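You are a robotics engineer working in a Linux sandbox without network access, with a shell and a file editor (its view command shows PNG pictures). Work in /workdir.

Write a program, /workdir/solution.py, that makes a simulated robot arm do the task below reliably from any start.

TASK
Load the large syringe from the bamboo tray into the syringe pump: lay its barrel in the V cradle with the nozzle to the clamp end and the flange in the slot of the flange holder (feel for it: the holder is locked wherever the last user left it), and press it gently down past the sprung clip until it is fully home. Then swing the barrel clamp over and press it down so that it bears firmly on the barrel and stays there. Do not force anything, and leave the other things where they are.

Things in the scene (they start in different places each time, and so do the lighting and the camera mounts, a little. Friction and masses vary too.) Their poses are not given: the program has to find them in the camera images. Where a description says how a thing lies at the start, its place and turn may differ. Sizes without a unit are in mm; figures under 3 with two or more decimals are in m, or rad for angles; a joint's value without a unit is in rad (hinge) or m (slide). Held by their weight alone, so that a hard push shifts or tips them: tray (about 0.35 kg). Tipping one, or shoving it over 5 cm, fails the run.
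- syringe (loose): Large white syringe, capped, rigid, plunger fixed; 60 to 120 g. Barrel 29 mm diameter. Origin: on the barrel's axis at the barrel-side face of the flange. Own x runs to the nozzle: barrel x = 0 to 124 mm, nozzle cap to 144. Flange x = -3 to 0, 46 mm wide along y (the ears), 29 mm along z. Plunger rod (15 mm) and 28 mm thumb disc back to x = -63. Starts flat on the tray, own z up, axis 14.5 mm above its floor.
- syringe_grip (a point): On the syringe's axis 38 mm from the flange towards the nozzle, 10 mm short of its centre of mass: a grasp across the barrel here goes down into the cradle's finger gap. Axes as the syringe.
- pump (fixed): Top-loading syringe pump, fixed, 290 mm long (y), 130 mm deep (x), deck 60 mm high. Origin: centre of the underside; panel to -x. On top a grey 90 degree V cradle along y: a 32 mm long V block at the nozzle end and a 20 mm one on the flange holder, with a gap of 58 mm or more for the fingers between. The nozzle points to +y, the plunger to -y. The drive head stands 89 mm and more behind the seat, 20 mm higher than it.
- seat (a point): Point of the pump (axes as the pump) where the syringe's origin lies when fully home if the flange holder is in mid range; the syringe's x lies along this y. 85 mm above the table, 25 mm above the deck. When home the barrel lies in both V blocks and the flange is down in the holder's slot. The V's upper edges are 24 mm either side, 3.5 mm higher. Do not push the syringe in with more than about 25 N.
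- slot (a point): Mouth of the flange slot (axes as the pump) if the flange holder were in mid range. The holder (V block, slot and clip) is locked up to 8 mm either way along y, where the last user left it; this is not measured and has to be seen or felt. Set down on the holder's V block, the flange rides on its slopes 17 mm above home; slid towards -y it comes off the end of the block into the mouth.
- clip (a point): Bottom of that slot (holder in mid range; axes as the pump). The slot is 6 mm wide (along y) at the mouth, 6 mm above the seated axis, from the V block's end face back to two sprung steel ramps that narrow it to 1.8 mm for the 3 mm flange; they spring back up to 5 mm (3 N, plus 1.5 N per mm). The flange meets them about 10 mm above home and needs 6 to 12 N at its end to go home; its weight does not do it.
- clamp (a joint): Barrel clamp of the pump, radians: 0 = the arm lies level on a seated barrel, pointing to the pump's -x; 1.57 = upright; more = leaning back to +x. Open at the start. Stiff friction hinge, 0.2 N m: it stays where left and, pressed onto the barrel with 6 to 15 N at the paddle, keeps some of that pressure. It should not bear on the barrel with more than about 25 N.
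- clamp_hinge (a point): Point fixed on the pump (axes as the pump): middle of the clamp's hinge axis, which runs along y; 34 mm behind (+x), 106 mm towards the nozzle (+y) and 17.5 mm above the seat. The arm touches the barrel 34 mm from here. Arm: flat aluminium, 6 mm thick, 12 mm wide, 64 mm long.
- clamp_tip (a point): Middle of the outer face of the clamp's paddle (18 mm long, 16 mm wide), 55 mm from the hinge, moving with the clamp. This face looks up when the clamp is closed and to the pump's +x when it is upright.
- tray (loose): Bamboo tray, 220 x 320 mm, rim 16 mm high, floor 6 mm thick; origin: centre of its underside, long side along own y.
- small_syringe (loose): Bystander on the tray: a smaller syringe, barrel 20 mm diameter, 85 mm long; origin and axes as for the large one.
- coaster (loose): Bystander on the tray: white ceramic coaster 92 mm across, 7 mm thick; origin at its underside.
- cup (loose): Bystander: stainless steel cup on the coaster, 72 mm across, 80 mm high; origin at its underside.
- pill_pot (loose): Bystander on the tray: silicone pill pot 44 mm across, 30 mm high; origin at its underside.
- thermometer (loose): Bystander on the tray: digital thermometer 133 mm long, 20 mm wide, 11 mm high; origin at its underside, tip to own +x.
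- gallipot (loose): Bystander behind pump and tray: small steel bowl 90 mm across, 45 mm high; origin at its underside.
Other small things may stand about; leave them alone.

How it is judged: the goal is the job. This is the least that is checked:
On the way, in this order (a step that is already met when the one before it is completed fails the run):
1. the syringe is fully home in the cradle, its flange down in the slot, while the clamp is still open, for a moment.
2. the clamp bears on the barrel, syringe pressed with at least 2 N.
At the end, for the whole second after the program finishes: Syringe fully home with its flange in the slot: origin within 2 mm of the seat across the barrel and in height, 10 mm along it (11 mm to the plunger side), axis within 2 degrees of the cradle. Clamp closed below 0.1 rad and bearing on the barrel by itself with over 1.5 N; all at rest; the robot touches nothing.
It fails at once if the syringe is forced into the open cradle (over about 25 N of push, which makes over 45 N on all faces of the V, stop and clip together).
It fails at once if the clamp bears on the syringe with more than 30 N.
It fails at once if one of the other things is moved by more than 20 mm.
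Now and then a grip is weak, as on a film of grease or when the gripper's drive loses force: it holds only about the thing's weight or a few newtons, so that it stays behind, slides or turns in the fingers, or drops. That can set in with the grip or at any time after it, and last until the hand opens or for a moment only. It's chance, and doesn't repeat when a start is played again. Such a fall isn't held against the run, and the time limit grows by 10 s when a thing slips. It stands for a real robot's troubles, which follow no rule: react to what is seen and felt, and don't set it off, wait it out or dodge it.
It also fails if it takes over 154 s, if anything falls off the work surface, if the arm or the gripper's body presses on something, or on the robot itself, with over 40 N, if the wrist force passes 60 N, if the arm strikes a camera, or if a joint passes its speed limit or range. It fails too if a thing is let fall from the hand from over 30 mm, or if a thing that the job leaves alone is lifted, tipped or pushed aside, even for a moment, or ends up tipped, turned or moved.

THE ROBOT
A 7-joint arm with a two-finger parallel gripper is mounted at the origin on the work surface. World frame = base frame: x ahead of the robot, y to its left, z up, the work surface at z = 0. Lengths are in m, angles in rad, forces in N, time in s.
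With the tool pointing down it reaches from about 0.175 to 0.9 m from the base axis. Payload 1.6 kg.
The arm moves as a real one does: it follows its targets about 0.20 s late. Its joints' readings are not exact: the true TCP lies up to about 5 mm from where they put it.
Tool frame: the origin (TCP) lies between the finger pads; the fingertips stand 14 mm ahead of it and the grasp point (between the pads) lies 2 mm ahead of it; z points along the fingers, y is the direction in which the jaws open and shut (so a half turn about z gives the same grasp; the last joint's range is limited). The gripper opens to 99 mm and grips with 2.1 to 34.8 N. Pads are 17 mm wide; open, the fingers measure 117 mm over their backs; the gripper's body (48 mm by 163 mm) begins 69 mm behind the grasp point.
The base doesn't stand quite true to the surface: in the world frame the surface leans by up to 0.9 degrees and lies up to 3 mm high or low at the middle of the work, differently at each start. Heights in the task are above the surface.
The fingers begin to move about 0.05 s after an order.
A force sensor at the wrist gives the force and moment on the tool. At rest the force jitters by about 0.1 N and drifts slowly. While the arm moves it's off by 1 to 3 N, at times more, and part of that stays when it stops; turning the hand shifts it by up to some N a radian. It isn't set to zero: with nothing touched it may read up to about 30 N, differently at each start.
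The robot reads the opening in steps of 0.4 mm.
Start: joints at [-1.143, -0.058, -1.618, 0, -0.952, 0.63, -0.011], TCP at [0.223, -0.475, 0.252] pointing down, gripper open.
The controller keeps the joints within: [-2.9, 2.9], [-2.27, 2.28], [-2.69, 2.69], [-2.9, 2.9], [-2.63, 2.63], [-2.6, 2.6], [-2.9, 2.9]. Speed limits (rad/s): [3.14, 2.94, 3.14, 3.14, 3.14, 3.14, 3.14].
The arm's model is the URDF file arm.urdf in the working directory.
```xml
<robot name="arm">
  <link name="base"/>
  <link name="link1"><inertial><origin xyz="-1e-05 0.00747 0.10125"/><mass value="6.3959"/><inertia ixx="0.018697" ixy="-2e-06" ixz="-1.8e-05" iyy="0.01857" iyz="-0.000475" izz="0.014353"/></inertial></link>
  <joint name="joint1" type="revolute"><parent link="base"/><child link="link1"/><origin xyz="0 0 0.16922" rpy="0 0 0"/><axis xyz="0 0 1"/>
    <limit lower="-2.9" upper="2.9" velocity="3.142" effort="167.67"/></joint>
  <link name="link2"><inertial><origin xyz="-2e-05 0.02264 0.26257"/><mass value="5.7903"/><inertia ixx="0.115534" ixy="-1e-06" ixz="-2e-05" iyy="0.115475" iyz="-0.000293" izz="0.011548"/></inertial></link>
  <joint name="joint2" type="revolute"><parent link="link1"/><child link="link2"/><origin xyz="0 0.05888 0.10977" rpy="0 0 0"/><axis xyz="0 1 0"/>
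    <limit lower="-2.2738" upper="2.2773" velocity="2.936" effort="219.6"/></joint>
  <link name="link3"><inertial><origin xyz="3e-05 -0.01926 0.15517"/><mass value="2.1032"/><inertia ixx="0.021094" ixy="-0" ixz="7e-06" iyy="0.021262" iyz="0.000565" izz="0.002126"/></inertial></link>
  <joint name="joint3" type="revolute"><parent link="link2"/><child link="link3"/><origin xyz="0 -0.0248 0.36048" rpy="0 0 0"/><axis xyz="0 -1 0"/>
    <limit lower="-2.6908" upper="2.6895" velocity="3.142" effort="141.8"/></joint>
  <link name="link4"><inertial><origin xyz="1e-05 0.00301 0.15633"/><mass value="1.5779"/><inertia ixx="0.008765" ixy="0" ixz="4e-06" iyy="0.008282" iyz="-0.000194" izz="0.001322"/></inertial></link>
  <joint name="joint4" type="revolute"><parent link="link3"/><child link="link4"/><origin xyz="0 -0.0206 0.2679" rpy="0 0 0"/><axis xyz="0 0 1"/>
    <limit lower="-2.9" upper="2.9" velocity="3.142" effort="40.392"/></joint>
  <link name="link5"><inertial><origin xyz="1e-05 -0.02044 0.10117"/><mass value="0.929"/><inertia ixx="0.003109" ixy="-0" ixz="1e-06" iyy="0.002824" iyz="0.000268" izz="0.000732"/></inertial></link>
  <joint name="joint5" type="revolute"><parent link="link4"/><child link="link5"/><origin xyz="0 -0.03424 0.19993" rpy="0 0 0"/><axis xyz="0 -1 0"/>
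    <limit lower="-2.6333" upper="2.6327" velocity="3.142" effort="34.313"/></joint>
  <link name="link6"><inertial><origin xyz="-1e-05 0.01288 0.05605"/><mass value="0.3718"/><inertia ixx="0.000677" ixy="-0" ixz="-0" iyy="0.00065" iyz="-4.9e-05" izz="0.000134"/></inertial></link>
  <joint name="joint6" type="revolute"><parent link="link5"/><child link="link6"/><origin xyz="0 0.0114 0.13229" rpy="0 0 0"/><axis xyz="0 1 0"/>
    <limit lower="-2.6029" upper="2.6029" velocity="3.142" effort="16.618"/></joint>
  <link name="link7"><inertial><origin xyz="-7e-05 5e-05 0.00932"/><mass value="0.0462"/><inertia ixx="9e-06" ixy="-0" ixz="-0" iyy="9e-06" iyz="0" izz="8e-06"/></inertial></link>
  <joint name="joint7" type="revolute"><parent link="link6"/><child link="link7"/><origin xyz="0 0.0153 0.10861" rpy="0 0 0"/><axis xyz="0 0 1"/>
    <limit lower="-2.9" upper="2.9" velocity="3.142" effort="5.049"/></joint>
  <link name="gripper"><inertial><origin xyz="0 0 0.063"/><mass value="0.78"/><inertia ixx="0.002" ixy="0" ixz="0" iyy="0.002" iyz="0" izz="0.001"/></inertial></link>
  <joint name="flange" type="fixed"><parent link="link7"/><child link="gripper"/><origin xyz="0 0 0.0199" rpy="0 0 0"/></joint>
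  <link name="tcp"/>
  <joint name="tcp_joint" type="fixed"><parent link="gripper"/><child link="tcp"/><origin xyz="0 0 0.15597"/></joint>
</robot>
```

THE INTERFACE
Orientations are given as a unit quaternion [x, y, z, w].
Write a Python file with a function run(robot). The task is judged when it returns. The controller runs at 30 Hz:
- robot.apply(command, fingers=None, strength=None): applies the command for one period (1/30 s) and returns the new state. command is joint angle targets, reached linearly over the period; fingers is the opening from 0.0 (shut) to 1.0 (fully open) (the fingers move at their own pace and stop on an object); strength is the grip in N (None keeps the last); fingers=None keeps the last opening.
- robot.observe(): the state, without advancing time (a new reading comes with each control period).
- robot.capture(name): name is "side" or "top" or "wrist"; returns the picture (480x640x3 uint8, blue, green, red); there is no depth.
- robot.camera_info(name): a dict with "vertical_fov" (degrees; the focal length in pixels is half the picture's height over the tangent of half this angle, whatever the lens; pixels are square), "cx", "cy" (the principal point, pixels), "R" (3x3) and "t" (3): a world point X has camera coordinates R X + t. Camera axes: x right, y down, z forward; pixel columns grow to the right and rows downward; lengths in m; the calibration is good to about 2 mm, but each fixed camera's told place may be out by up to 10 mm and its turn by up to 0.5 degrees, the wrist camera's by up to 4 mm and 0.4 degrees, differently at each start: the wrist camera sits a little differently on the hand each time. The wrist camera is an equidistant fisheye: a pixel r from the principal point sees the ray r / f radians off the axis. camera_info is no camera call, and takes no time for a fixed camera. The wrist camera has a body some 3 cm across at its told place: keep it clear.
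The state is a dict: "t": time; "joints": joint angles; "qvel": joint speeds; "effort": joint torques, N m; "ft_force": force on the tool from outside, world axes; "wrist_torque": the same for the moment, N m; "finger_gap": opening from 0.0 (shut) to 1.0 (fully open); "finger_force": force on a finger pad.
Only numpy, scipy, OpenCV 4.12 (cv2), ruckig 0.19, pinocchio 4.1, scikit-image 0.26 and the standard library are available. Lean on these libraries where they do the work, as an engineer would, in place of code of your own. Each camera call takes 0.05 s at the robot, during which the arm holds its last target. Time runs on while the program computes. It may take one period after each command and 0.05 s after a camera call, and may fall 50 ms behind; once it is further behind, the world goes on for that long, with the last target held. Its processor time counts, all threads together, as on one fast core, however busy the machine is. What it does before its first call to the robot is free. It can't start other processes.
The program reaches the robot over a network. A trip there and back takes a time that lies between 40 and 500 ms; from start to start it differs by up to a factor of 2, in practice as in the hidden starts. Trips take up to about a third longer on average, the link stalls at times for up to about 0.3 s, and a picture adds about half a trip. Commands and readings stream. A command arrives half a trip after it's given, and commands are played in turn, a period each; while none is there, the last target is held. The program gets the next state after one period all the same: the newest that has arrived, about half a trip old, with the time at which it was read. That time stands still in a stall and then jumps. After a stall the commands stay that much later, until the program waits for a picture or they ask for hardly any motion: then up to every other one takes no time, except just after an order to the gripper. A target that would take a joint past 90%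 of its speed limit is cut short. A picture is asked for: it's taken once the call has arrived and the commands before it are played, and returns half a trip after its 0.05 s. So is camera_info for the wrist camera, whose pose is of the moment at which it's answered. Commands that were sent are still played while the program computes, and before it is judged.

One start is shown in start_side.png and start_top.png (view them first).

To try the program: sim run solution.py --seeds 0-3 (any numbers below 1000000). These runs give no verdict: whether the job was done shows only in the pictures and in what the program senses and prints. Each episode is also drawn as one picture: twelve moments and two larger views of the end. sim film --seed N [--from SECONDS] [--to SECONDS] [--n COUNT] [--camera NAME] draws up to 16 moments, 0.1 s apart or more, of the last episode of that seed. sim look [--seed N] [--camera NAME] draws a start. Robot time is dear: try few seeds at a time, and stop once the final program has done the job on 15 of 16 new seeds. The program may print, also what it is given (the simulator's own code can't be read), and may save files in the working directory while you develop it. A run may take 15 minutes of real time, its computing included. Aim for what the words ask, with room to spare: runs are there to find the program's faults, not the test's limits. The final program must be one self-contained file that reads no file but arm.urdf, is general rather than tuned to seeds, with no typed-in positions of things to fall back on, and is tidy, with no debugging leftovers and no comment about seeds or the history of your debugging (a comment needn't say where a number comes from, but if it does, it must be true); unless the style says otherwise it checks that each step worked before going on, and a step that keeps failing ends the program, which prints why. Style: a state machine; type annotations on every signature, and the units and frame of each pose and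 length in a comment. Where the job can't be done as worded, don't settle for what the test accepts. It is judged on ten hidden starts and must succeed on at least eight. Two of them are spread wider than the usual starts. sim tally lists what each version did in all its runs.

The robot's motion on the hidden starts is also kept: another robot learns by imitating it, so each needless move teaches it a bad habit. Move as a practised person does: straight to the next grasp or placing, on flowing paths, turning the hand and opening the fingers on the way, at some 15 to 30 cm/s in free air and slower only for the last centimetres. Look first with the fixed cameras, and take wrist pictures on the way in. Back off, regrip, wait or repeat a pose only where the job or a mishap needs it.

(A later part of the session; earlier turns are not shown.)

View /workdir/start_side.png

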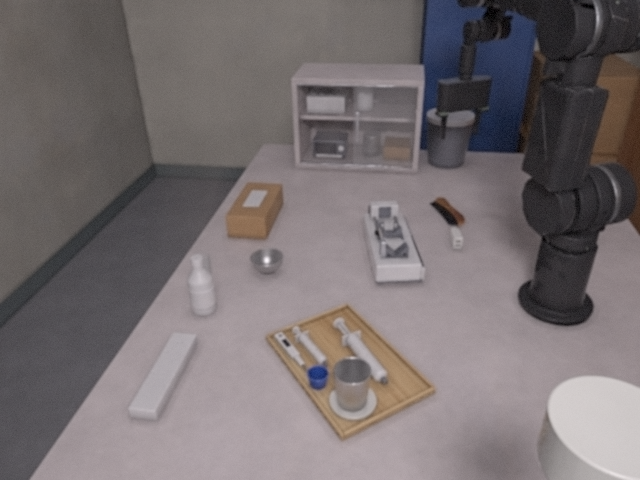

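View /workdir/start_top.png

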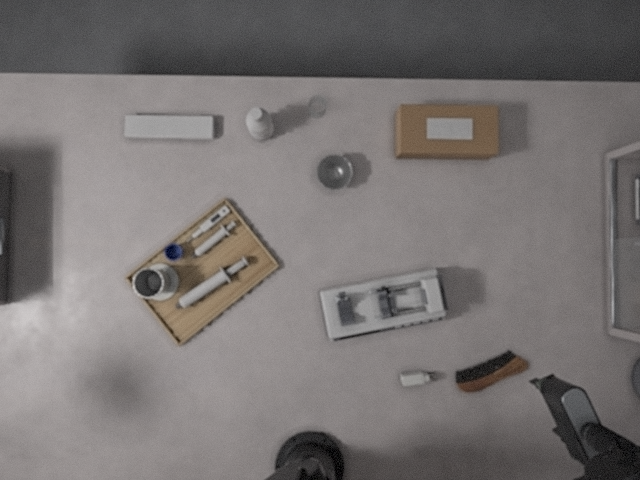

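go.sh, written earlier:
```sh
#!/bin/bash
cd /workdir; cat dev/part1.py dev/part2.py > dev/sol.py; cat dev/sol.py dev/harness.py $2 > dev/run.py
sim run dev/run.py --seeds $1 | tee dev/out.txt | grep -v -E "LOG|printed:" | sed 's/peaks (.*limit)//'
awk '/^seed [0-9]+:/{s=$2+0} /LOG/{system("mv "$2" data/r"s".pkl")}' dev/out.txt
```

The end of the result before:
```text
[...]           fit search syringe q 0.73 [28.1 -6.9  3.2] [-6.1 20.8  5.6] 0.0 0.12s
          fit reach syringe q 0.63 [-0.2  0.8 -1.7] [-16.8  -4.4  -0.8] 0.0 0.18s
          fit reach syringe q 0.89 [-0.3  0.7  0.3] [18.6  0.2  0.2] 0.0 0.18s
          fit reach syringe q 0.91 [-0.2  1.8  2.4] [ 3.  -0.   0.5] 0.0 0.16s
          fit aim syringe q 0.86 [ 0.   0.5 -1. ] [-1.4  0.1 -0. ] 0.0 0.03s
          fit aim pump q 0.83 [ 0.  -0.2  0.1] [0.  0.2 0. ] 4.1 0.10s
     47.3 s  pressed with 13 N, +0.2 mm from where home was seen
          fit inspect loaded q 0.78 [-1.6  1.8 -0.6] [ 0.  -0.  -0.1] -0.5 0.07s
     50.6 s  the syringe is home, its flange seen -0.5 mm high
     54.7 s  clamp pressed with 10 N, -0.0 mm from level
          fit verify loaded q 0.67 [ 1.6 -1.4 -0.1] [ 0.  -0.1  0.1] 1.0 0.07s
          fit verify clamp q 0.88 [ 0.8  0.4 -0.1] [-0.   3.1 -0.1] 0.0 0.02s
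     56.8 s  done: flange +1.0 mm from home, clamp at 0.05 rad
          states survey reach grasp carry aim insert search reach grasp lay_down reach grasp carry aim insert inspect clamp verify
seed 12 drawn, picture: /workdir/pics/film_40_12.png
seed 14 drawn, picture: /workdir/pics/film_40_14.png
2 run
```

```bash
cd /workdir && cat dev/part2.py
```

```bash
cd /workdir && cat dev/part1.py
```

```bash
cd /workdir && cat dev/show.py dev/go.sh dev/inj_aim.py dev/st8.py dev/harness.py; python dev/st8.py 12 14
```

```text
# ---------------------------------------------------------------------------- the arm

FULL_OPENING = 0.099     # m
TURN_LEVER = 0.13        # m of path that one radian of hand turn counts as
WRIST_DEAD_ANGLE = 0.28  # rad either side of "tool x points away from the base": out of range
SENSOR_LEVER = 0.16      # m from the force sensor down to the fingertips
STIFFNESS = 7000.0       # N/m, on the high side of the arm's vertical stiffness at the TCP
GIVE = 0.15e-3           # m/s per N at which the arm gives way sideways in the cradle
TOOL_DOWN = np.diag([1.0, -1.0, -1.0, 1.0])  # turns a z-up frame into a tool frame pointing down


def pose_to_way(pose: Array) -> Array:
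    """A world tool pose as x, y, z (m) and roll, pitch, yaw (rad), yaw within the wrist's range."""
    roll, pitch, yaw = tilts(pose @ TOOL_DOWN)
    bearing = np.arctan2(pose[1, 3], pose[0, 3])
    turn = np.clip((yaw - bearing) % (2 * np.pi), WRIST_DEAD_ANGLE, 2 * np.pi - WRIST_DEAD_ANGLE)
    return np.array([*pose[:3, 3], roll, pitch, bearing + turn])


def way_to_pose(way: Array) -> Array:
    """The world tool pose (m) that `pose_to_way` describes."""
    return make_pose(way[:3], Rotation.from_euler("xyz", way[3:]).as_rotvec()) @ TOOL_DOWN


def timed_distances(length: float, speed: float, end_speed: float) -> list[float]:
    """Distance (m) covered after each period of a jerk-limited move that starts at rest."""
    request, profile = ruckig.InputParameter(1), ruckig.Trajectory(1)
    request.target_position, request.target_velocity = [length], [end_speed]
    request.max_velocity, request.max_acceleration, request.max_jerk = [speed], [0.6], [3.0]
    ruckig.Ruckig(1).calculate(request, profile)
    times = np.linspace(0, profile.duration, int(profile.duration / PERIOD) + 2)
    return [profile.at_time(t)[0][0] for t in times[1:]]


def never() -> bool:
    return False


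class Arm:
    """Cartesian motion and filtered sensing on top of the robot's joint interface."""

    def __init__(self, robot: Any) -> None:
        self.model = pin.buildModelFromUrdf("arm.urdf")
        self.data = self.model.createData()
        self.tcp = self.model.getFrameId("tcp")
        self.robot = robot
        self.state = robot.observe()
        self.joints = np.array(self.state["joints"])  # last targets, rad
        self.target = self.forward(self.joints)       # last commanded tool pose, world, m
        self.alarm_pose = self.target                 # tool pose at the last alarm, world, m
        self.wrenches = deque([self.read_wrench()], maxlen=6)
        self.wrench_zero = self.read_wrench()

    def forward(self, joints: Array) -> Array:
        """World tool pose (m) at these joint angles."""
        pin.framesForwardKinematics(self.model, self.data, np.asarray(joints))
        return self.data.oMf[self.tcp].homogeneous.copy()

    def read_wrench(self) -> Array:
        return np.r_[self.state["ft_force"], self.state["wrist_torque"]]

    def tare(self) -> None:
        self.wrench_zero = np.mean(self.wrenches, axis=0)

    @property
    def pose(self) -> Array:
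        """Measured tool pose, world, m."""
        return self.forward(self.state["joints"])

    @property
    def gap(self) -> float:
        """Measured opening, m."""
        return self.state["finger_gap"] * FULL_OPENING

    @property
    def wrench(self) -> Array:
        """Force (N) and moment (N m) on the tool since the last tare, world axes."""
        return np.mean(list(self.wrenches)[-3:], axis=0) - self.wrench_zero

    @property
    def force(self) -> Array:
        return self.wrench[:3]

    @property
    def side_force(self) -> float:
        """Size of a level force at the fingertips (N), from the moment, which is less noisy."""
        return float(norm(self.wrench[3:5])) / SENSOR_LEVER

    def step(self, pose: Array, opening: Optional[float] = None,
             strength: Optional[float] = None) -> None:
        """One period towards a world tool pose, with an opening in m and a grip in N."""
        for _ in range(8):
            now = self.forward(self.joints)
            error = np.r_[pose[:3, 3] - now[:3, 3], pin.log3(pose[:3, :3] @ now[:3, :3].T)]
            if norm(error) < 1e-6:
                break
            jacobian = pin.computeFrameJacobian(self.model, self.data, self.joints, self.tcp,
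                                                pin.LOCAL_WORLD_ALIGNED)
            change = jacobian.T @ np.linalg.solve(jacobian @ jacobian.T + 1e-5 * np.eye(6), error)
            self.joints = np.clip(self.joints + change, self.model.lowerPositionLimit + 0.015,
                                  self.model.upperPositionLimit - 0.015)
        self.target = pose
        fingers = None if opening is None else opening / FULL_OPENING
        self.state = self.robot.apply(self.joints, fingers, strength)
        self.wrenches.append(self.read_wrench())

    def hold(self, seconds: float, opening: Optional[float] = None,
             strength: Optional[float] = None, until: Callable[[], bool] = never) -> bool:
        """Stay put for so long at most; True as soon as `until` holds."""
        for _ in range(round(seconds / PERIOD)):
            self.step(self.target, opening, strength)
            if until():
                return True
        return False

    def glide(self, poses: Sequence[Array], speed: float, end_speed: float = 0.0,
              opening: Optional[float] = None, opening_after: float = 0.0,
              alarm: Callable[[], bool] = never) -> bool:
        """Flow to the last world tool pose, rounding off the corners that the others make.

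        Speeds are in m/s. The fingers go to `opening` (m) after `opening_after` m of the path.
        If the alarm goes off, the arm brakes along the path and the result is False.
        """
        ways = np.array([pose_to_way(pose) for pose in (self.target, *poses)])
        degree = min(2, len(ways) - 1)
        knots = np.r_[[0] * degree, np.linspace(0, 1, len(ways) - degree + 1), [1] * degree]
        curve, places = BSpline(knots, ways, degree), np.linspace(0, 1, 200)
        steps = np.diff(curve(places), axis=0) * np.repeat([1, TURN_LEVER], 3)
        lengths = np.r_[0, np.cumsum(norm(steps, axis=1))]

        def go(distance: float) -> None:
            self.step(way_to_pose(curve(np.interp(distance, lengths, places))),
                      opening if distance >= opening_after else None)

        previous = 0.0
        for distance in timed_distances(max(lengths[-1], 1e-4), speed, end_speed):
            go(distance)
            if alarm():
                self.alarm_pose = self.pose
                for further in np.cumsum(np.linspace(0.9, 0.1, 7)) * (distance - previous):
                    go(distance + further)
                return False
            previous = distance
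        return True

    def press(self, force: float, lowest: float, cradle: Optional[Array] = None) -> bool:
        """Sink until the tool bears on something with `force` N; False if it first gets down to
        world z = lowest (m). Given the pump's axes in the world as `cradle`, it gives way across
        the V and, so as not to jam the flange on the V block, towards the pump's -y.

        The target leads the last measured height by no more than the arm's springiness turns
        into that force, so late readings cannot make it overshoot. The lead grows slowly only
        while the arm stands still short of the force.
        """
        lead, heights = force / STIFFNESS, deque(maxlen=8)
        for _ in range(round(15 / PERIOD)):
            if self.force[2] >= 0.9 * force:
                return True
            heights.append(self.pose[2, 3])
            if len(heights) == heights.maxlen and heights[0] - heights[-1] < 0.1 * MM:
                if self.target[2, 3] <= lowest + 1e-6:
                    return False
                lead += 0.7 * MM * PERIOD
            sink = max(heights[-1] - lead, lowest) - self.target[2, 3]
            move = np.array([0, 0, np.clip(sink, -6 * MM * PERIOD, 0)])
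            if cradle is not None and self.force[2] > 2:
                push = np.clip(self.force @ cradle, (-8, -8, 0), (8, 0, 0))
                move[:2] = (cradle @ push)[:2] * GIVE * PERIOD
            self.step(make_pose(move) @ self.target)
        return False

    def picture(self, name: str) -> Array:
        image = self.robot.capture(name)
        self.state = self.robot.observe()
        return image


# ---------------------------------------------------------------------------- the job

SEAT_HEIGHT = 0.085             # m above the table
TRAY_AXIS_HEIGHT = 0.0205       # m above the table: the axis of the syringe lying on the tray
CRUISE_HEIGHT = 0.125           # m of the TCP above the seat: what it holds clears the open clamp
BARREL_RADIUS_MM = 14.5
EAR_MM = 23.0                   # from the syringe's axis to the end of a flange ear
GRIP_MM = 46.0                  # from the flange along the barrel, next to the centre of mass
GRIP_DROP_MM = 4.5              # the barrel's axis lies this far along tool z from the TCP
FINGERTIP_MM = 14.0             # along tool z from the TCP
FINGER_BACK_MM = 7.0            # along tool y from the TCP to the back of a shut finger's tip
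FINGER_GAP_MM = (38.0, 72.0)    # range of pump y in which the fingers fit between the V blocks
HINGE_MM = (34.0, 106.0, 17.5)  # the clamp's hinge in the pump frame
BEHIND_CLAMP_MM = 90.0          # pump x of shut fingers that clear the clamp leaning back
PADDLE_MM = (56.0, 3.3)         # where the clamp is pushed: along its arm, and out from its middle
# Places of the syringe's origin, from home along the pump's z ...
RIDE_MM = 17.0                  # the flange rides on the holder's V block
ABOVE_MOUTH_MM = 27.0           # the flange just clears the holder's highest part
HOME_MM = 1.6                   # no higher than this counts as home
# ... and from home, as the wrist camera sees it, along the pump's y.
MOUTH_MM = -0.8                 # the flange is amid the slot's mouth
CLIP_MM = 0.2                   # the flange is in the clip, next to the V block's end face

FREE_SPEED, NEAR_SPEED, SWING_SPEED, SLOT_SPEED = 0.28, 0.18, 0.09, 0.010  # m/s
APPROACH_OPENING, RELEASE_OPENING = 0.052, 0.044                           # m
GRIP_FORCE, SEAT_FORCE, PUSH_FORCE, CLAMP_FORCE = 25.0, 14.0, 16.0, 11.0   # N
MAX_LEAN = 0.35     # rad of the syringe's pitch or roll that the hand makes up for
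MAX_VISITS = 5      # per state
TIME_LIMIT = 145.0  # s


class State(Enum):
    SURVEY = auto()     # find syringe and pump from above, calibrate the wrist camera
    REACH = auto()      # hover over the syringe and measure it
    GRASP = auto()
    CARRY = auto()      # bring it beside the cradle
    AIM = auto()        # measure the slot, and the syringe in the fingers
    INSERT = auto()     # lower the flange into the slot and press it home
    INSPECT = auto()    # let go, move behind the clamp and look at the result
    CLAMP = auto()      # swing the clamp over and press it down
    VERIFY = auto()
    DONE = auto()
    FEEL = auto()       # after a miss: find the slot by touch
    PUSH_HOME = auto()  # after a slip: press the syringe home with the fingertips
    LAY_DOWN = auto()   # held askew: put it flat on the tray again
    SEARCH = auto()     # after a drop: find it again


class JobFailed(Exception):
    """The job cannot go on; the message says why."""


@dataclass(frozen=True)
class View:
    picture: Array
    camera: Camera
    tool: Array  # world tool pose when it was taken, m
    blockers: list[Blocker]


class Job:
    """The state machine: each state is a method that returns the next state."""

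    top: Camera
    wrist: Camera      # its pose here is in the tool frame
    backdrop: Array    # top picture at the start, with the syringe painted out
    painted: Array     # mask of the pixels painted
    pump: Array        # world pose of the pump frame, m
    syringe: Array     # world pose of the syringe where it was last seen lying, m
    first_seen: Array  # world pose of the syringe on the tray at the start, m
    held: Array        # pose of the syringe in the tool frame, m

    def __init__(self, robot: Any) -> None:
        self.arm = Arm(robot)
        self.top_error = np.zeros(3)  # world shift (m) from the top camera's places to the arm's
        self.slide_mm = 0.0           # the flange holder's offset along the pump's y
        self.lift_mm = 0.0            # the flange's height above home when last seen
        self.pump_measured = False    # by the wrist camera
        self.disturbed = False        # the syringe may no longer lie as it did at the start
        self.slot_missed = False
        self.felt_home = False
        self.clamp_pressed = False

    def run(self) -> None:
        state, visits = State.SURVEY, Counter()
        while state is not State.DONE:
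            visits[state] += 1
            if visits[state] > MAX_VISITS:
                raise JobFailed(f"{state.name} was tried {MAX_VISITS} times without success")
            if self.arm.state["t"] > TIME_LIMIT:
                raise JobFailed(f"out of time before {state.name}")
            state = getattr(self, state.name.lower())()

    def report(self, message: str) -> None:
        print(f"{self.arm.state['t']:5.1f} s  {message}")

    # ---- poses

    def hand_at(self, syringe: Array, grip_mm: float) -> Array:
        """World tool pose that grasps a syringe with this world pose so far from its flange."""
        pitch = np.clip(tilts(syringe)[1], -MAX_LEAN, MAX_LEAN)
        return (with_tilts(syringe @ shift_mm(grip_mm), 0, pitch)
                @ shift_mm(z=GRIP_DROP_MM) @ TOOL_DOWN)

    def carrying(self, x: float, y: float, z: float) -> Array:
        """World tool pose that holds the syringe this far from home (pump axes, mm)."""
        return self.pump @ shift_mm(x, self.slide_mm + y, z) @ SEATED @ inv(self.held)

    def carried_mm(self) -> Array:
        """Measured offset of the held syringe from home (pump axes, mm)."""
        return (inv(self.pump) @ self.arm.pose @ self.held)[:3, 3] / MM - (0, self.slide_mm, 0)

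    def fingertips_at(self, x: float, y: float, z: float) -> Array:
        """World tool pose with the fingertips at this place (pump frame, mm), jaws along x."""
        return self.pump @ shift_mm(x, y, z + FINGERTIP_MM) @ SEATED @ TOOL_DOWN

    def beside_cradle(self) -> Array:
        """World tool pose from which the camera sees the whole cradle past the held syringe."""
        return self.fingertips_at(-58, 60, 62)

    def on_paddle(self, angle: float) -> Array:
        """World tool pose whose leading fingertip edge touches the paddle at this angle (rad)."""
        along, out = PADDLE_MM
        return self.fingertips_at(
            HINGE_MM[0] - along * np.cos(angle) + out * np.sin(angle) + FINGER_BACK_MM,
            HINGE_MM[1], HINGE_MM[2] + along * np.sin(angle) + out * np.cos(angle))

    def over_pump(self, pose: Array, margin_mm: float) -> bool:
< truncated lines 306-418 >
...ax(start[2, 3], goal[2, 3])
        if norm(goal[:2, 3] - start[:2, 3]) > 0.06 or norm(goal[:3, 0] - start[:3, 0]) > 0.5:
            cruise = max(cruise, self.pump[2, 3] + CRUISE_HEIGHT)
        corners = [at_height(end, cruise) for end in (start, goal) if end[2, 3] < cruise - 0.02]
        self.arm.glide([*corners, goal], FREE_SPEED, opening=APPROACH_OPENING)

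    def transport(self, landing: Sequence[Array]) -> Optional[State]:
        """Lift the syringe clear and carry it over to come down through these world tool poses.
        If it is lost on the way, the result is the state that recovers it."""
        start, cruise = self.arm.target, self.pump[2, 3] + CRUISE_HEIGHT
        straight_up = [shift_mm(z=45) @ start] if start[2, 3] < cruise - 0.08 else []
        path = [*straight_up, at_height(start, cruise), at_height(landing[0], cruise), *landing]
        if self.arm.glide(path, FREE_SPEED, alarm=self.lost):
            return None
        if norm(self.arm.alarm_pose[:3, 3] - start[:3, 3]) < 0.05:
            self.report("the syringe stayed behind")
            return State.REACH
        return self.after_loss()

    def after_loss(self) -> State:
        self.report("the syringe slipped out of the fingers")
        return State.SEARCH

    def back_to_aim(self, reason: str) -> State:
        self.report(reason)
        self.arm.glide([shift_mm(z=50) @ self.arm.target, self.beside_cradle()], NEAR_SPEED)
        return State.AIM

    # ---- the states of the plain job

    def survey(self) -> State:
        self.top = Camera.from_info(self.arm.robot.camera_info("top"), fisheye=False)
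        picture = self.arm.picture("top")
        self.syringe, syringe_score = find_plan(whiteness(picture, 0.7), self.top, SYRINGE_PLAN,
                                                TRAY_AXIS_HEIGHT, np.pi)
        # The pump's panel faces the robot; most of what its plan shows lies just below the seat.
        pump, pump_score = find_plan(grey(picture), self.top, PUMP_PLAN, SEAT_HEIGHT - 7 * MM,
                                     np.pi / 2)
        if syringe_score < 0.55 or pump_score < 0.4:
            raise JobFailed("the top camera does not show both the syringe and the pump")
        self.pump = at_height(pump, SEAT_HEIGHT)
        with_shadow = np.array([(-95, -40, 0), (160, -35, 0), (160, 35, 0), (-95, 40, 0)]) * MM
        corners = self.top.project(transform(self.syringe, with_shadow)).astype(np.int32)
        self.painted = cv2.fillConvexPoly(np.zeros(picture.shape[:2], np.uint8), corners, 1)
        self.backdrop = cv2.inpaint(picture, self.painted, 3, cv2.INPAINT_TELEA)
        self.first_seen = self.syringe
        self.calibrate_wrist()
        return State.REACH

    def reach(self) -> State:
        self.travel(self.hand_at(self.syringe, GRIP_MM) @ shift_mm(z=-95))
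        seen = self.measure_lying(self.look(0.2))
        if seen.quality < GOOD_FIT:
            self.report("the syringe is not where it was expected")
            return State.SEARCH
        if not self.disturbed:
            self.top_error[:2] = seen.pose[:2, 3] - self.syringe[:2, 3]
            self.pump = make_pose(self.top_error) @ self.pump
            self.first_seen = seen.pose
        self.syringe = seen.pose
        return State.GRASP

    def grasp(self) -> State:
        arm, grip_mm = self.arm, GRIP_MM
        on_pump = inv(self.pump) @ self.syringe
        if self.over_pump(self.syringe, 0) and on_pump[1, 0] > 0.9:
            # Along the cradle: the fingers must go down between the V blocks.
            flange_mm = on_pump[1, 3] / MM
            grip_mm = np.clip(np.clip(flange_mm + GRIP_MM, *FINGER_GAP_MM) - flange_mm, 20, 90)
        grasp = self.hand_at(self.syringe, grip_mm)
        self.held = inv(grasp) @ self.syringe
        approach = [grasp @ shift_mm(z=-60), grasp @ shift_mm(z=-30)]
        moved = inv(self.first_seen) @ self.syringe
        if norm(moved[:3, 3]) < 15 * MM and norm(tilts(moved)[1:]) < 0.15:
            arm.glide([*approach, grasp], NEAR_SPEED)
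            arm.hold(0.2)
        else:  # it may lie against something: feel the last of the way down
            arm.tare()
            arm.glide([*approach, shift_mm(z=12) @ grasp], NEAR_SPEED)
            arm.press(20.0, grasp[2, 3])
        self.disturbed = True
        if not arm.hold(1.5, 0.0, GRIP_FORCE, until=self.firm) and not self.lost():
            self.report("the grip is weak: gripping again")
            arm.hold(1.5, RELEASE_OPENING, until=self.released)
            arm.hold(1.5, 0.0, GRIP_FORCE, until=self.firm)
        if abs(arm.gap / MM - 2 * BARREL_RADIUS_MM) > 5:
            self.report(f"the fingers closed to {arm.gap / MM:.0f} mm, not on the barrel")
            arm.hold(0.4, APPROACH_OPENING)
            return State.REACH
        return State.CARRY if self.square() else State.LAY_DOWN

    def carry(self) -> State:
        return self.transport([self.beside_cradle()]) or State.AIM

    def aim(self) -> State:
        view = self.look(0.3)
        if self.lost():
            return self.after_loss()
        if not self.measure_held(view):
            self.report("cannot make out the syringe in the fingers")
        elif not self.square():
            self.report("the syringe has turned in the fingers")
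            return State.LAY_DOWN
        elif not self.measure_pump(view):
            self.report("cannot make out the cradle")
        else:
            return State.FEEL if self.slot_missed else State.INSERT
        self.arm.glide([self.arm.target @ shift_mm(-6, -6, -10)], NEAR_SPEED)  # another viewpoint
        return State.AIM

    def insert(self) -> State:
        arm = self.arm
        y, z = MOUTH_MM, min(ABOVE_MOUTH_MM, self.carried_mm()[2])
        over = [self.carrying(0, y, 55)] if z == ABOVE_MOUTH_MM else []
        if not arm.glide([*over, self.carrying(0, y, z)], NEAR_SPEED, SLOT_SPEED, alarm=self.lost):
            return self.after_loss()
        # Down the slot at a steady pace, to a floor safely short of home. The clip's ramps push
        # the flange along the pump: if that comes early, home is higher than it seemed. A push
        # straight up in the mouth is the holder itself.
        floor = 3.0
        while z > floor:
            z -= SLOT_SPEED / MM * PERIOD
            y = np.interp(z, (8, 13), (CLIP_MM, MOUTH_MM))
            arm.step(self.carrying(0, y, z))
            height, (_, along, up) = self.carried_mm()[2], arm.force @ self.pump[:3, :3]
            if self.lost():
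                return self.after_loss()
            if height > ABOVE_MOUTH_MM - 2:
                arm.tare()
            elif height > RIDE_MM - 5 and up > 3.5 and abs(along) < 0.4 * up:
                self.slot_missed = True
                return self.back_to_aim(f"the flange met the holder {height:.0f} mm above home")
            elif up > 9:
                break
            elif arm.side_force > 2:
                floor = max(floor, height - 13)
            if not self.firm():  # it slides in a weak grip, so its height is in doubt
                floor = max(floor, 6.0)
        pressed = self.firm() and arm.press(SEAT_FORCE, self.carrying(0, y, -4)[2, 3],
                                            cradle=self.pump[:3, :3])
        height = self.carried_mm()[2]
        self.felt_home = pressed and abs(height) < 2.5
        self.report(f"pressed with {arm.force[2]:.0f} N, {height:+.1f} mm from where home was seen")
        return State.INSPECT

    def inspect(self) -> State:
        arm = self.arm
        if not self.lost() and not arm.hold(3.0, RELEASE_OPENING, until=self.released):
            raise JobFailed("the fingers do not open")
        x, y, _ = transform(inv(self.pump), arm.target[:3, 3]) / MM
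        arm.glide([self.fingertips_at(x, y, 62), self.fingertips_at(BEHIND_CLAMP_MM, min(y, 55), 62),
                   self.fingertips_at(BEHIND_CLAMP_MM, HINGE_MM[1], 60)], NEAR_SPEED,
                  opening=0.0, opening_after=0.075)
        view = self.look(0.25)
        arm.tare()
        if not self.measure_loaded(view) or self.lift_mm > RIDE_MM - 2:
            self.report("the flange is not in the slot")
            return State.SEARCH
        if self.lift_mm > (HOME_MM if self.felt_home else HOME_MM / 2):
            self.report(f"the flange is in the slot, but {self.lift_mm:.1f} mm above home")
            return State.PUSH_HOME
        self.report(f"the syringe is home, its flange seen {self.lift_mm:+.1f} mm high")
        return State.CLAMP

    def clamp(self) -> State:
        arm, level = self.arm, self.on_paddle(0)[2, 3]
        arm.glide([self.on_paddle(angle) for angle in np.linspace(1.6, 0.025, 9)], SWING_SPEED)
        pressed = arm.press(CLAMP_FORCE, level - 7 * MM)
        height = (arm.pose[2, 3] - level) / MM
        self.clamp_pressed = pressed and abs(height) < 4.5
        self.report(f"clamp pressed with {arm.force[2]:.0f} N, {height:+.1f} mm from level")
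        arm.glide([shift_mm(z=40) @ arm.target, self.fingertips_at(30, HINGE_MM[1], 95)], NEAR_SPEED)
        return State.VERIFY

    def verify(self) -> State:
        view = self.look(0.25)
        if not self.measure_loaded(view) or self.lift_mm > 2 * HOME_MM:
            raise JobFailed("the syringe does not look home under the clamp")
        angle = self.measure_clamp(view)
        if self.clamp_pressed and angle < 0.1:
            self.report(f"done: flange {self.lift_mm:+.1f} mm from home, clamp at {angle:.2f} rad")
            return State.DONE
        self.report("the clamp is not closed on the barrel")
        self.arm.glide([self.fingertips_at(BEHIND_CLAMP_MM, HINGE_MM[1], z) for z in (95, 60)],
                       NEAR_SPEED)
        return State.CLAMP

    # ---- the states that recover from mishaps

    def feel(self) -> State:
        """Set the flange on the holder's V block and slide it back until it comes off the end."""
        arm, y = self.arm, 6.0
        arm.glide([self.carrying(0, y, 55), self.carrying(0, y, RIDE_MM + 3)], NEAR_SPEED)
        arm.hold(1.0)
        arm.tare()
        if not arm.press(3.5, self.carrying(0, y, RIDE_MM - 5)[2, 3]):
            return self.after_loss() if self.lost() else self.back_to_aim("no V block was felt")
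        bearing = arm.target
        for travel in np.arange(0, 14 * MM, 3 * MM * PERIOD):
            arm.step(make_pose(-travel * self.pump[:3, 1]) @ bearing)
            if arm.force[2] < 1.2:
                self.slide_mm += self.carried_mm()[1] - CLIP_MM
                self.report(f"felt the slot {self.slide_mm:+.1f} mm from mid range")
                return State.INSERT
        return self.back_to_aim("the flange did not come off the V block")

    def push_home(self) -> State:
        """Press on the barrel next to the flange with the shut fingers."""
        arm, y = self.arm, self.slide_mm + 14
        arm.glide([self.fingertips_at(BEHIND_CLAMP_MM, 45, 62), self.fingertips_at(0, y, 62),
                   self.fingertips_at(0, y, BARREL_RADIUS_MM + self.lift_mm + 1.5)], NEAR_SPEED)
        self.felt_home = arm.press(PUSH_FORCE, self.fingertips_at(0, y, BARREL_RADIUS_MM - 7)[2, 3])
        arm.hold(0.3)
        return State.INSPECT

    def lay_down(self) -> State:
        """Put a syringe that is held askew back on the tray, where it rolls onto its flat side."""
        roll = tilts(TOOL_DOWN @ self.held)[0]
        lean = np.clip(roll, -MAX_LEAN, MAX_LEAN)  # how far the hand rolls it back, rad
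        if abs(roll) > 1.2:  # ears up: lean far enough to tip it, towards the robot's side
            lean = -np.copysign(2 * MAX_LEAN, self.first_seen[:3, 1] @ self.first_seen[:3, 3])
        left = roll - lean
        # How far the lower ear and the lower fingertip reach below the axis.
        ear_mm = EAR_MM * abs(np.sin(left)) + BARREL_RADIUS_MM * abs(np.cos(left))
        finger_mm = 36 * abs(np.sin(lean)) + 11 * np.cos(lean)
        goal = (shift_mm(z=max(ear_mm, finger_mm) - BARREL_RADIUS_MM + 3) @ self.first_seen
                @ make_pose(rotvec=(left, 0, 0)) @ inv(self.held))
        recovery = self.transport([shift_mm(z=90) @ goal, goal])
        if recovery is not None:
            return recovery
        self.arm.hold(0.2)
        self.arm.hold(1.5, APPROACH_OPENING, until=self.released)
        self.syringe = self.first_seen
        return State.REACH

    def search(self) -> State:
        """Swing out of the top camera's way, see what is new in its picture, and look closer."""
        arm = self.arm
        bearing = np.arctan2(arm.target[1, 3], arm.target[0, 3])
        turn = np.clip(bearing + np.copysign(0.8, bearing), -1.3, 1.3) - bearing
        aside = make_pose(rotvec=(0, 0, turn)) @ with_tilts(arm.target, 0, 0) @ TOOL_DOWN
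        aside[:2, 3] *= 0.33 / norm(aside[:2, 3])
        arm.glide([at_height(arm.target, 0.25), at_height(aside, 0.25)], FREE_SPEED,
                  opening=APPROACH_OPENING, opening_after=0.05)
        arm.hold(0.2)
        ends = find_change(arm.picture("top"), self.backdrop, self.painted)
        if ends is None:
            raise JobFailed("the syringe is not to be seen from above")

        def lying(rise: float, pitch: float, flipped: bool) -> Array:
            """World pose along the change seen, its middle `rise` m above the table."""
            height = self.first_seen[2, 3] - TRAY_AXIS_HEIGHT + rise
            tail, head = (self.top.point_at(end, height) + self.top_error for end in ends)
            along = (head - tail) * np.copysign(1, (head - tail) @ self.pump[:3, 1])
            yaw = np.arctan2(along[1], along[0]) + np.pi * flipped
            return with_tilts(make_pose((head + tail) / 2, (0, 0, yaw)), 0, pitch) @ shift_mm(-40)

        # It lies flat, leans on something, or is on the pump. A wide wrist view tells which.
        ways = [(0.017, 0.0), (0.05, 0.35), (0.05, -0.35)]  # rise (m) and pitch (rad)
        if self.over_pump(lying(SEAT_HEIGHT, 0, False), 15):
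            ways += [(0.08, 0.0), (0.105, 0.0), (0.095, 0.3), (0.095, -0.3)]
        self.travel(shift_mm(z=140) @ self.hand_at(lying(ways[-1][0], 0, False), 75))
        view = self.look(0.2)
        image = whiteness(view.picture, 0.3)
        grid = {X: span(48 * MM, 3 * MM), Y: span(27 * MM, 3 * MM), Z: span(8 * MM, 8 * MM),
                RY: np.radians(span(7, 7)), RZ: np.radians(span(9, 3))}
        seen = best_of(fit_shape(image, view.camera, lying(rise, pitch, flipped), syringe_outline,
                                 view.blockers, grid, (0.04, 0.02, 0.015, 0.2, 0.2, 0.2, 1))
                       for flipped in (False, True) for rise, pitch in ways)
        self.disturbed = True
        if seen.quality < 0.8 * GOOD_FIT:
            self.report("cannot make out the syringe")
            return State.SEARCH
        self.syringe = seen.pose
        return State.REACH


def run(robot: Any) -> None:
    try:
        Job(robot).run()
    except JobFailed as failure:
        print(f"Stopped: {failure}")
```

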